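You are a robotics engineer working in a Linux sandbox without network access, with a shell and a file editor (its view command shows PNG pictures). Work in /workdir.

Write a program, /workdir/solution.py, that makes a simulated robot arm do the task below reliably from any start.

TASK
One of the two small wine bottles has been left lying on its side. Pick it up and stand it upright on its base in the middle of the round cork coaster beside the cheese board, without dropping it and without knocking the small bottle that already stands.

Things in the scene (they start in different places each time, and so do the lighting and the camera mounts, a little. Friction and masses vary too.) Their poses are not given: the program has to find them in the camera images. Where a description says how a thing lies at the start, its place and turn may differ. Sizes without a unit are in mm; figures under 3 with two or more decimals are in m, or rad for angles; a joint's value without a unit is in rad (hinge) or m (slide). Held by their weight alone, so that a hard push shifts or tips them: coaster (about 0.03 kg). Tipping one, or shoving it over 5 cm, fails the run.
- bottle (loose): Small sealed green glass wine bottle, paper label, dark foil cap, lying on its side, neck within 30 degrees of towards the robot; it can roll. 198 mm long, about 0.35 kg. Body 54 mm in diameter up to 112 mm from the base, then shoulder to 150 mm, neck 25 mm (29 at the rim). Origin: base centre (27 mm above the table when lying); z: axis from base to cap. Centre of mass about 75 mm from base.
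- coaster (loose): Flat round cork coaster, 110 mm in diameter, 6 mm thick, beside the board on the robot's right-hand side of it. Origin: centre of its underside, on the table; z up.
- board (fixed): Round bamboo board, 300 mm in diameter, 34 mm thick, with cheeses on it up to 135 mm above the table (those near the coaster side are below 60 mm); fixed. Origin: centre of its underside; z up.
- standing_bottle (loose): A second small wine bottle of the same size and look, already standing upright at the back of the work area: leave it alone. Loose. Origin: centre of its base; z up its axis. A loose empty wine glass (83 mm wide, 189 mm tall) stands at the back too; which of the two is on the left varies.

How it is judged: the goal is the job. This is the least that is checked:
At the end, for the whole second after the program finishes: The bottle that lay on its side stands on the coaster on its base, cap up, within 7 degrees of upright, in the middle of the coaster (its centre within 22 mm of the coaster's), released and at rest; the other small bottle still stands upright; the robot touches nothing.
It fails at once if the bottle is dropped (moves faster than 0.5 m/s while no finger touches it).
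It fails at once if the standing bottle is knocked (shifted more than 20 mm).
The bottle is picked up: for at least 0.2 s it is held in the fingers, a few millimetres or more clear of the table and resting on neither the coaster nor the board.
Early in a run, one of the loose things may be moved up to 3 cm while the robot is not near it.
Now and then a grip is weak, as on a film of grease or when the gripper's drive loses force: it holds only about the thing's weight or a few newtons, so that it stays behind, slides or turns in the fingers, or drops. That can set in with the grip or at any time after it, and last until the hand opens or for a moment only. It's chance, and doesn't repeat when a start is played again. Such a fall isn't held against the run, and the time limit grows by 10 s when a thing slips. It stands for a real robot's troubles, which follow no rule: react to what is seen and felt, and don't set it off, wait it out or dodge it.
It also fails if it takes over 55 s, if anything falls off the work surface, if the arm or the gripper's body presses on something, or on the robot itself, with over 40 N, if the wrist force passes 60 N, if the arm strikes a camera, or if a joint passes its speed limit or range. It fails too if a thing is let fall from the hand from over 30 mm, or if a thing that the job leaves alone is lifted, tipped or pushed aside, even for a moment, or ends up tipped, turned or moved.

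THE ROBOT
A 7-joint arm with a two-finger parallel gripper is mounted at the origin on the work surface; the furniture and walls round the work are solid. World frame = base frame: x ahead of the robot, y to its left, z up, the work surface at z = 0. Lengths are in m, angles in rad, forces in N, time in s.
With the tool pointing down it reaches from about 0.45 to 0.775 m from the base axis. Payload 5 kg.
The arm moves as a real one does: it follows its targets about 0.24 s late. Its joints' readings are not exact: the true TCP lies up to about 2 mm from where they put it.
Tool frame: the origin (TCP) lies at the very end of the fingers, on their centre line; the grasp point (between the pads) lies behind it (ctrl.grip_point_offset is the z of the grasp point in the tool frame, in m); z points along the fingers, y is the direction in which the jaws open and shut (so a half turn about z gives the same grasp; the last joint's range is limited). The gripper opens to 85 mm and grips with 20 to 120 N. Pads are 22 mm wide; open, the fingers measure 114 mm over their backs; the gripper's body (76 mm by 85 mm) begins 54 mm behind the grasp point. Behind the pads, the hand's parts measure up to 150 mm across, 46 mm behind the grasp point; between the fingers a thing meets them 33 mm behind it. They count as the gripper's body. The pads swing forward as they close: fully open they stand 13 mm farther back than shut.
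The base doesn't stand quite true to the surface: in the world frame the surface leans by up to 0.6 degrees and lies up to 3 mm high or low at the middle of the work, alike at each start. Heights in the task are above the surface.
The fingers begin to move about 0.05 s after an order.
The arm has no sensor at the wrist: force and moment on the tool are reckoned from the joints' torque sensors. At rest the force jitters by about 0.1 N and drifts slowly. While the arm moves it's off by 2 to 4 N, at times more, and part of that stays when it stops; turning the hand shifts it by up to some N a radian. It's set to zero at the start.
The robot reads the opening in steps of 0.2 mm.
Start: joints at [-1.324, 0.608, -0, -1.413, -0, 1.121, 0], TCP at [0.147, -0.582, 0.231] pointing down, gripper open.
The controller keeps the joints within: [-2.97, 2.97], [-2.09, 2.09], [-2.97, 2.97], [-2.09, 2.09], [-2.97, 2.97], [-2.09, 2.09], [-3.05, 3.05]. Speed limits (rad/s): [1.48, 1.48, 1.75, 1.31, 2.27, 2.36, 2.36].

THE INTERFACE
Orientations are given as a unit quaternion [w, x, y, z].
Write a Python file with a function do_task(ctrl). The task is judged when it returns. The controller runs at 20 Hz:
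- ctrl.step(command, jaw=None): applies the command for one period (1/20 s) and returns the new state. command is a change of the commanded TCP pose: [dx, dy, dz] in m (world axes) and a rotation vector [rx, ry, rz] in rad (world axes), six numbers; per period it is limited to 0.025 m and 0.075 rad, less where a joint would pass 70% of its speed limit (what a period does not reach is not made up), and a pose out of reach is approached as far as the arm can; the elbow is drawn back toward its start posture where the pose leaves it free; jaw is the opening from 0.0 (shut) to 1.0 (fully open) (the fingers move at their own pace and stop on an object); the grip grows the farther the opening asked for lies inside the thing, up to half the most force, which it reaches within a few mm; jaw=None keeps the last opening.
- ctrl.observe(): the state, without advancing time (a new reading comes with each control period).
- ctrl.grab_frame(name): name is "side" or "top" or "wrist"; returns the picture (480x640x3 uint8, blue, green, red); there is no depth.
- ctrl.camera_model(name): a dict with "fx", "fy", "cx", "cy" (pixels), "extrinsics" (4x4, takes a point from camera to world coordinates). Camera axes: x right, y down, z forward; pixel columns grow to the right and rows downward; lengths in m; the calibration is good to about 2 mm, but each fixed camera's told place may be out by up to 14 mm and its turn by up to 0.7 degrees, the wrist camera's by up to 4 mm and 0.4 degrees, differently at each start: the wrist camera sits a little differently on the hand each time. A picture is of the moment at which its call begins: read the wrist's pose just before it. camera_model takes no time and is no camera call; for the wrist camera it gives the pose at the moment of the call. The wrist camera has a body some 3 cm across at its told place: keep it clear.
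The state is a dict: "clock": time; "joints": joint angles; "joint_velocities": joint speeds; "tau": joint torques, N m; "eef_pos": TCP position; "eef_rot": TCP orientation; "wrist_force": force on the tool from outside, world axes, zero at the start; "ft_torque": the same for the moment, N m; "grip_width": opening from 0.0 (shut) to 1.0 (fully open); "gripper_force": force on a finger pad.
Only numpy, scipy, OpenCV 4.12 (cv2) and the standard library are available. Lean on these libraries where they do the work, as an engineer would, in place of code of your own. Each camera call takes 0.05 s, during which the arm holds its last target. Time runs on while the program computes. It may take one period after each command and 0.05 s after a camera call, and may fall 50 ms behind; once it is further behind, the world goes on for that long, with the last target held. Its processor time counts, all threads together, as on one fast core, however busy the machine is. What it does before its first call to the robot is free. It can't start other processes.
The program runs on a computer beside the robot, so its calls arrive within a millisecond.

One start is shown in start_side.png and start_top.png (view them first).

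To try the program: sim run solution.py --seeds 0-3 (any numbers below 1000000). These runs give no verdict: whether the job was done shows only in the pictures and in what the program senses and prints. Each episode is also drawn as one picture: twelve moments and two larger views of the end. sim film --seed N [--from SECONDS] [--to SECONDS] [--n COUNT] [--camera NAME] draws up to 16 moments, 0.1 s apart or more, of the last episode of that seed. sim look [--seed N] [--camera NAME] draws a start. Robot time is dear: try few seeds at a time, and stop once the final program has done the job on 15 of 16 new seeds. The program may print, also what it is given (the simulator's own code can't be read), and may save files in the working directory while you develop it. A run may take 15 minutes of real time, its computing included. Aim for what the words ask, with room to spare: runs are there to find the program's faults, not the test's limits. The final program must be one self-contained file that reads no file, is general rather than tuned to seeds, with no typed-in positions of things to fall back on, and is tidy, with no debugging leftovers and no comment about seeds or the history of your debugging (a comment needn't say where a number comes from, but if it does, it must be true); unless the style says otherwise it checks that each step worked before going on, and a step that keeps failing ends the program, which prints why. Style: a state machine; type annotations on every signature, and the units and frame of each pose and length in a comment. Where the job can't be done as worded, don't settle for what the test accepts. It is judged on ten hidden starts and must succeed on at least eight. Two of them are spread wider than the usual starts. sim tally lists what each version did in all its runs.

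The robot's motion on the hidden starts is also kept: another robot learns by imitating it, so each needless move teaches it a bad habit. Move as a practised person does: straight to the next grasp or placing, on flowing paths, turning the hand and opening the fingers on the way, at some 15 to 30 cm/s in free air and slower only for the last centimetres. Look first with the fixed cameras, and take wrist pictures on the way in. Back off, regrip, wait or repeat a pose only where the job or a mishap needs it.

View /workdir/start_side.png

View /workdir/start_top.png

```bash
cd /workdir; ls -la; sim --help; sim run --help; sim look --help; sim film --help; python3 -V; nproc
```

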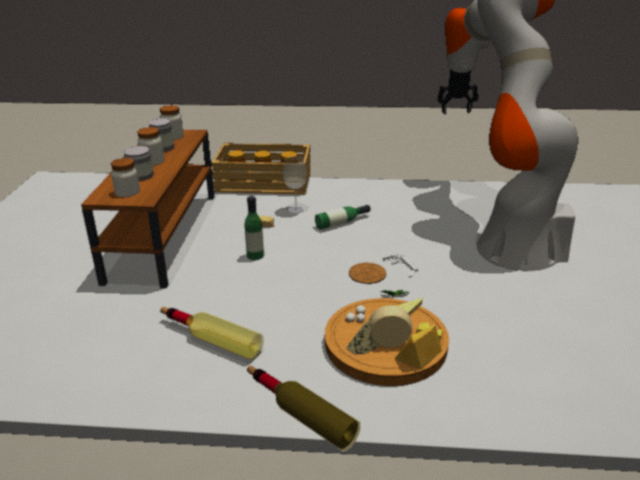

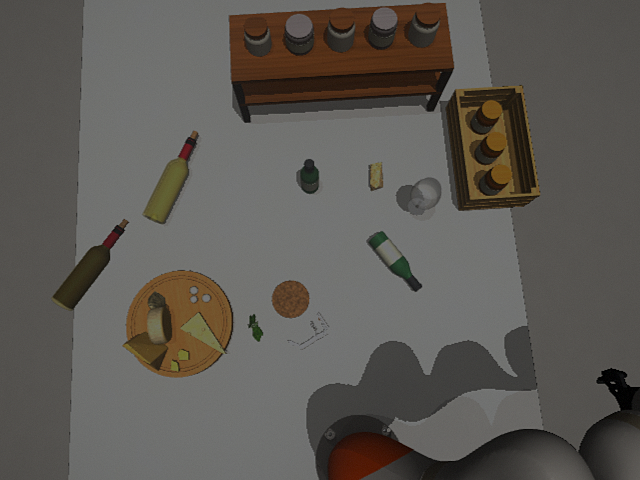

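```text
total 860
drwxr-xr-x  3 agent agent   4096 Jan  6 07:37 .
drwxr-xr-x 23 root  root    4096 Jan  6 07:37 ..
drwxr-xr-x  2 agent agent   4096 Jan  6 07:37 pics
-rw-r--r--  1 agent agent 447197 Jan  1  1970 start_side.png
-rw-r--r--  1 agent agent 413994 Jan  1  1970 start_top.png
usage: sim [-h] {run,look,film,tally} ...

positional arguments:
  {run,look,film,tally}

options:
  -h, --help            show this help message and exit
usage: sim run [-h] [--seeds SEEDS] [--film] program

positional arguments:
  program

options:
  -h, --help     show this help message and exit
  --seeds SEEDS
  --film
usage: sim look [-h] [--seed SEED] [--camera CAMERA]

options:
  -h, --help       show this help message and exit
  --seed SEED
  --camera CAMERA
usage: sim film [-h] [--seed SEED] [--from START] [--to STOP] [--n N]
                [--camera CAMERA]

options:
  -h, --help       show this help message and exit
  --seed SEED
  --from START
  --to STOP
  --n N
  --camera CAMERA
Python 3.13.15
4
```

```bash
cd /workdir; for s in 0 1 2 3 4 5; do sim look --seed $s --camera top; done; sim look --seed 0 --camera wrist; sim look --seed 0; ls pics; sim tally
```

```text
picture: /workdir/pics/look_1.png
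picture: /workdir/pics/look_2.png
picture: /workdir/pics/look_3.png
picture: /workdir/pics/look_4.png
picture: /workdir/pics/look_5.png
picture: /workdir/pics/look_6.png
picture: /workdir/pics/look_7.png
picture: /workdir/pics/look_8.png
look_1.png
look_2.png
look_3.png
look_4.png
look_5.png
look_6.png
look_7.png
look_8.png
no runs yet
```

```bash
cd /workdir; python3 -c "
import cv2,numpy as np
I=[cv2.imread(f'pics/look_{i}.png') for i in range(1,9)]
print([i.shape for i in I])
cv2.imwrite('m.png',np.vstack([np.hstack(I[0:3]),np.hstack(I[3:6])]))"
```

View /workdir/m.png

View /workdir/pics/look_7.png

```text
[(480, 640, 3), (480, 640, 3), (480, 640, 3), (480, 640, 3), (480, 640, 3), (480, 640, 3), (480, 640, 3), (480, 640, 3)]
```

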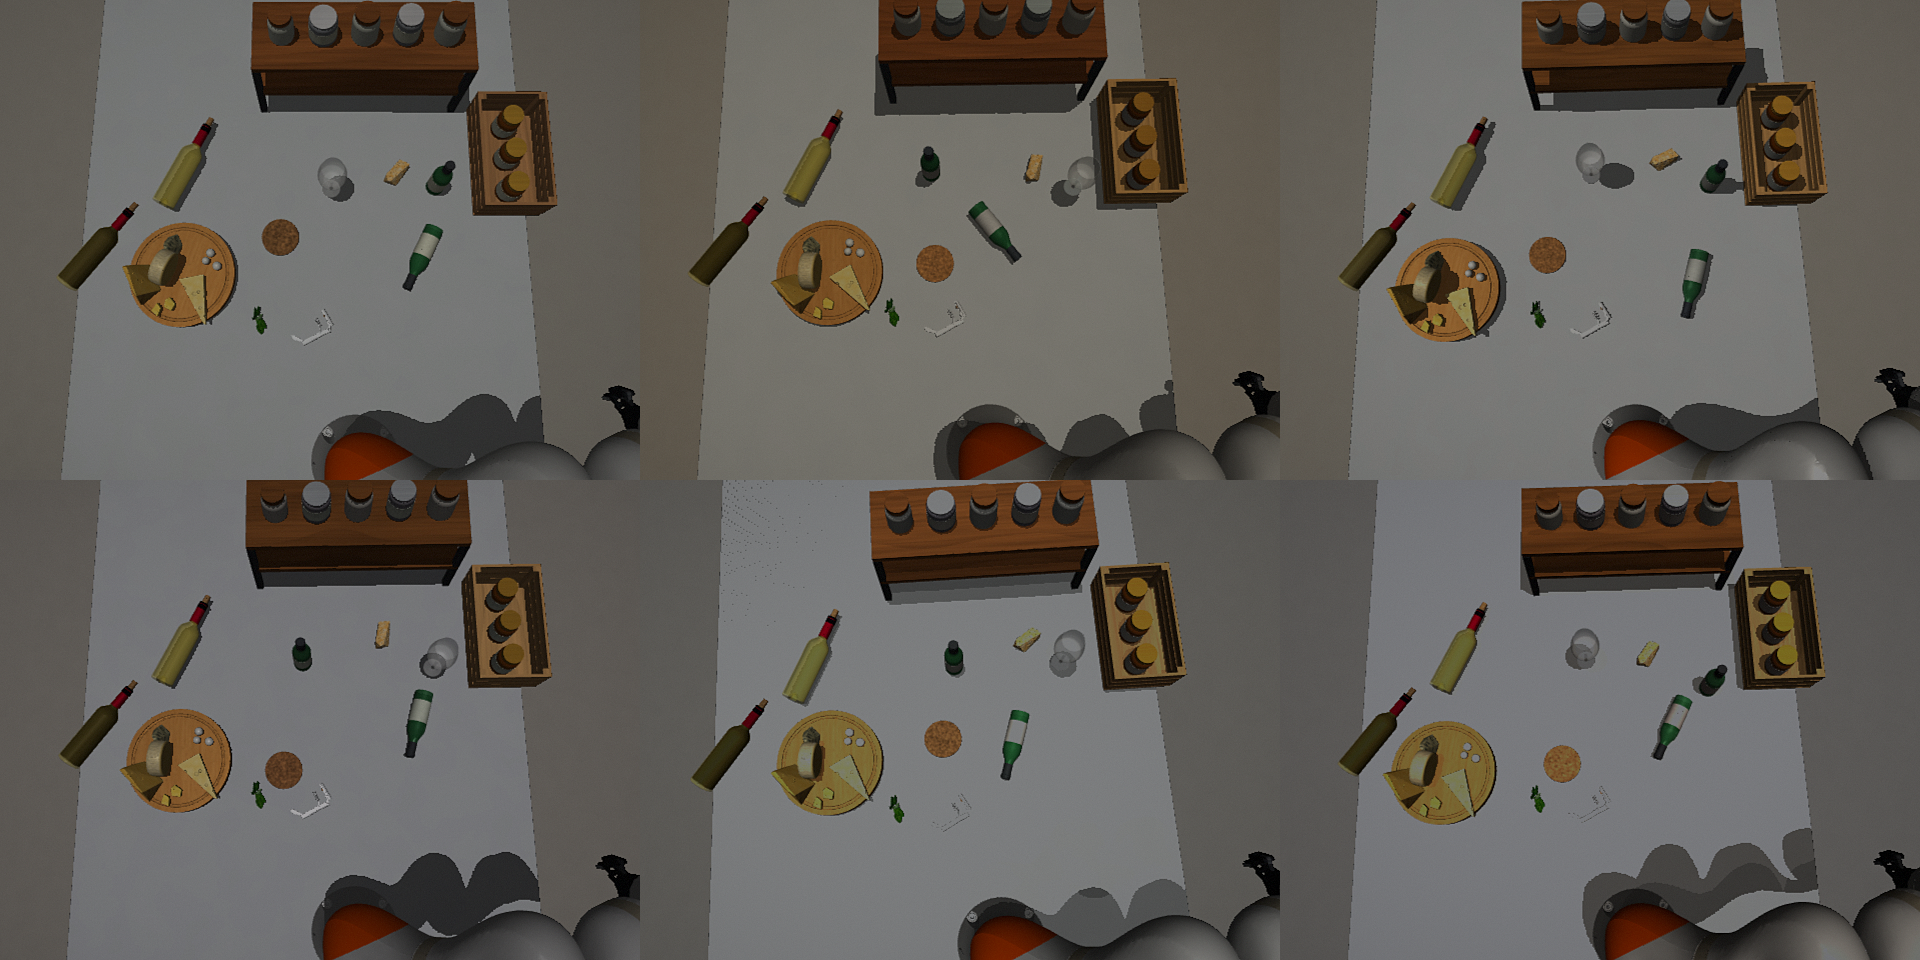

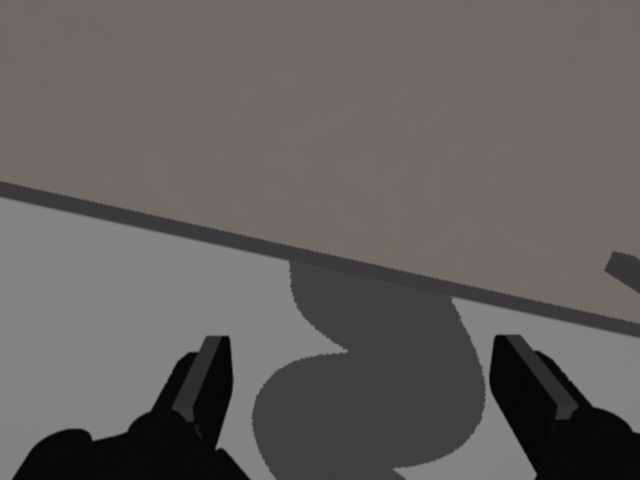

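```bash
cd /workdir; mkdir -p d; cat > probe.py <<'E'
import numpy as np, cv2, pickle, time
def do_task(ctrl):
    np.set_printoptions(precision=4,suppress=True)
    s=ctrl.observe(); print(s); print(ctrl.grip_point_offset, [a for a in dir(ctrl) if a[0]!='_'])
    D={'s':s}
    for n in ('top','side','wrist'):
        m=ctrl.camera_model(n); print(n,m); D[n]=(m,ctrl.grab_frame(n))
    pickle.dump(D,open('d/probe_%d.pkl'%int(time.time()*1000),'wb'))
E
sim run probe.py --seeds 0; ls d
```

```text
seed 0: ran (1.45 s)
  peaks (forces smoothed over 0.04 s; joint_speed as a share of its limit): {'wrist_N': 0.02, 'joint_speed': 0.0}
  printed:
    {'clock': 0.0, 'joints': array([-1.324 ,  0.6078,  0.    , -1.4132,  0.    ,  1.1206,  0.    ]), 'joint_velocities': array([-0.0007, -0.0002, -0.0006,  0.0001,  0.0001,  0.0004,  0.0003]), 'tau': array([  0.1066, -58.4657,  -0.4598,  23.8375,  -0.646 ,   0.0096,
             0.0085]), 'eef_pos': array([ 0.1466, -0.5818,  0.2313]), 'eef_rot': array([ 0.    ,  0.7888, -0.6147,  0.    ]), 'wrist_force': array([0., 0., 0.]), 'ft_torque': array([-0.0045, -0.0029, -0.0067]), 'gripper_force': 0.0, 'grip_width': 0.9989929742388759}
    -0.0187 ['MotionError', 'camera_model', 'grab_frame', 'grip_point_offset', 'observe', 'step']
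    top {'fx': 520.069531843697, 'fy': 520.069531843697, 'cx': 316.8382266155317, 'cy': 237.3178577741789, 'extrinsics': array([[-0.0095, -0.9807,  0.1952,  0.3267],
           [-0.9999,  0.0083, -0.0069,  0.1146],
           [ 0.0052, -0.1953, -0.9807,  1.5182],
           [ 0.    ,  0.    ,  0.    ,  1.    ]])}
    side {'fx': 624.6466668394119, 'fy': 624.6466668394119, 'cx': 312.06700665314855, 'cy': 239.0919057403619, 'extrinsics': array([[-0.996 , -0.0394,  0.0807,  0.4394],
           [-0.0897,  0.4892, -0.8676,  1.7332],
           [-0.0054, -0.8713, -0.4907,  0.9763],
           [ 0.    ,  0.    ,  0.    ,  1.    ]])}
    wrist {'fx': 449.4017949900092, 'fy': 449.4017949900092, 'cx': 325.3967461047828, 'cy': 240.87724843205302, 'extrinsics': array([[-0.9697, -0.2314, -0.0782,  0.1764],
           [-0.2443,  0.9194,  0.3082, -0.6576],
           [ 0.0005,  0.3179, -0.9481,  0.3747],
           [ 0.    ,  0.    ,  0.    ,  1.    ]])}
1 run
probe_1799221135267.pkl
```

```bash
cd /workdir; cat > kin.py <<'E'
import numpy as np
from scipy.spatial.transform import Rotation as Ro
np.set_printoptions(precision=3,suppress=True,linewidth=170)
Q0=np.array([-1.324,0.6078,0,-1.4132,0,1.1206,0])
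AX='zyzYzyz'; L=[0.36,0,0.42,0,0.4,0,0.2995]
def fk(q):
    R=np.eye(3);p=np.zeros(3);O=[];A=[]
    for a,l,t in zip(AX,L,q):
        v=np.array({'z':[0,0,1.],'y':[0,1.,0],'Y':[0,-1.,0]}[a])
        O.append(p);A.append(R@v);R=R@Ro.from_rotvec(v*t).as_matrix();p=p+R[:,2]*l
    R=R@np.diag([-1,-1,1.])
    O=np.array(O);A=np.array(A)
    return p,R,np.vstack([np.cross(A,p-O).T,A.T])
if __name__=='__main__':
    import pickle,glob
    D=pickle.load(open(glob.glob('d/probe*')[0],'rb'))
    p,R,J=fk(D['s']['joints']);print(p,R)
    Rt=Ro.from_quat(D['s']['eef_rot'],scalar_first=True).as_matrix();print(Rt)
    E=D['wrist'][0]['extrinsics'];print(Rt.T@E[:3,:3],Rt.T@(E[:3,3]-D['s']['eef_pos']))
    m=D['top'][0];E=m['extrinsics']
    for n,u,v,z in[('coaster',281,237,.006),('base',434,227,.027),('cap',408,289,.027),('stand',438,186,0),('glass',333,188,0),('screw',312,330,0),('sprig',260,320,0),('board',184,275,.034),('crate',473,213,0),('shelf',265,110,0),('cork',397,172,0)]:
        d=E[:3,:3]@[(u-m['cx'])/m['fx'],(v-m['cy'])/m['fy'],1];print(n,E[:3,3]+d*(z-E[2,3])/d[2])
    import cv2
    cv2.imwrite('m.png',np.vstack([cv2.resize(D['top'][1][140:360,220:520],None,fx=4,fy=4,interpolation=cv2.INTER_NEAREST),cv2.resize(D['side'][1][160:340,200:500],None,fx=4,fy=4,interpolation=cv2.INTER_NEAREST)]))
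E
python3 kin.py
```

View /workdir/m.png

```text
[ 0.147 -0.582  0.231] [[ 0.244 -0.97   0.   ]
 [-0.97  -0.244 -0.   ]
 [ 0.    -0.    -1.   ]]
[[ 0.244 -0.97   0.   ]
 [-0.97  -0.244 -0.   ]
 [ 0.    -0.    -1.   ]]
[[-0.    -0.948 -0.318]
 [ 1.    -0.     0.001]
 [-0.001 -0.318  0.948]] [ 0.081 -0.01  -0.143]
coaster [0.63  0.21  0.006]
base [ 0.652 -0.241  0.027]
cap [ 0.47  -0.156  0.027]
stand [ 0.785 -0.266  0.   ]
glass [0.781 0.053 0.   ]
screw [0.357 0.12  0.   ]
sprig [0.387 0.27  0.   ]
board [0.515 0.486 0.034]
crate [ 0.7   -0.367  0.   ]
shelf [1.036 0.262 0.   ]
cork [ 0.83  -0.143  0.   ]
```

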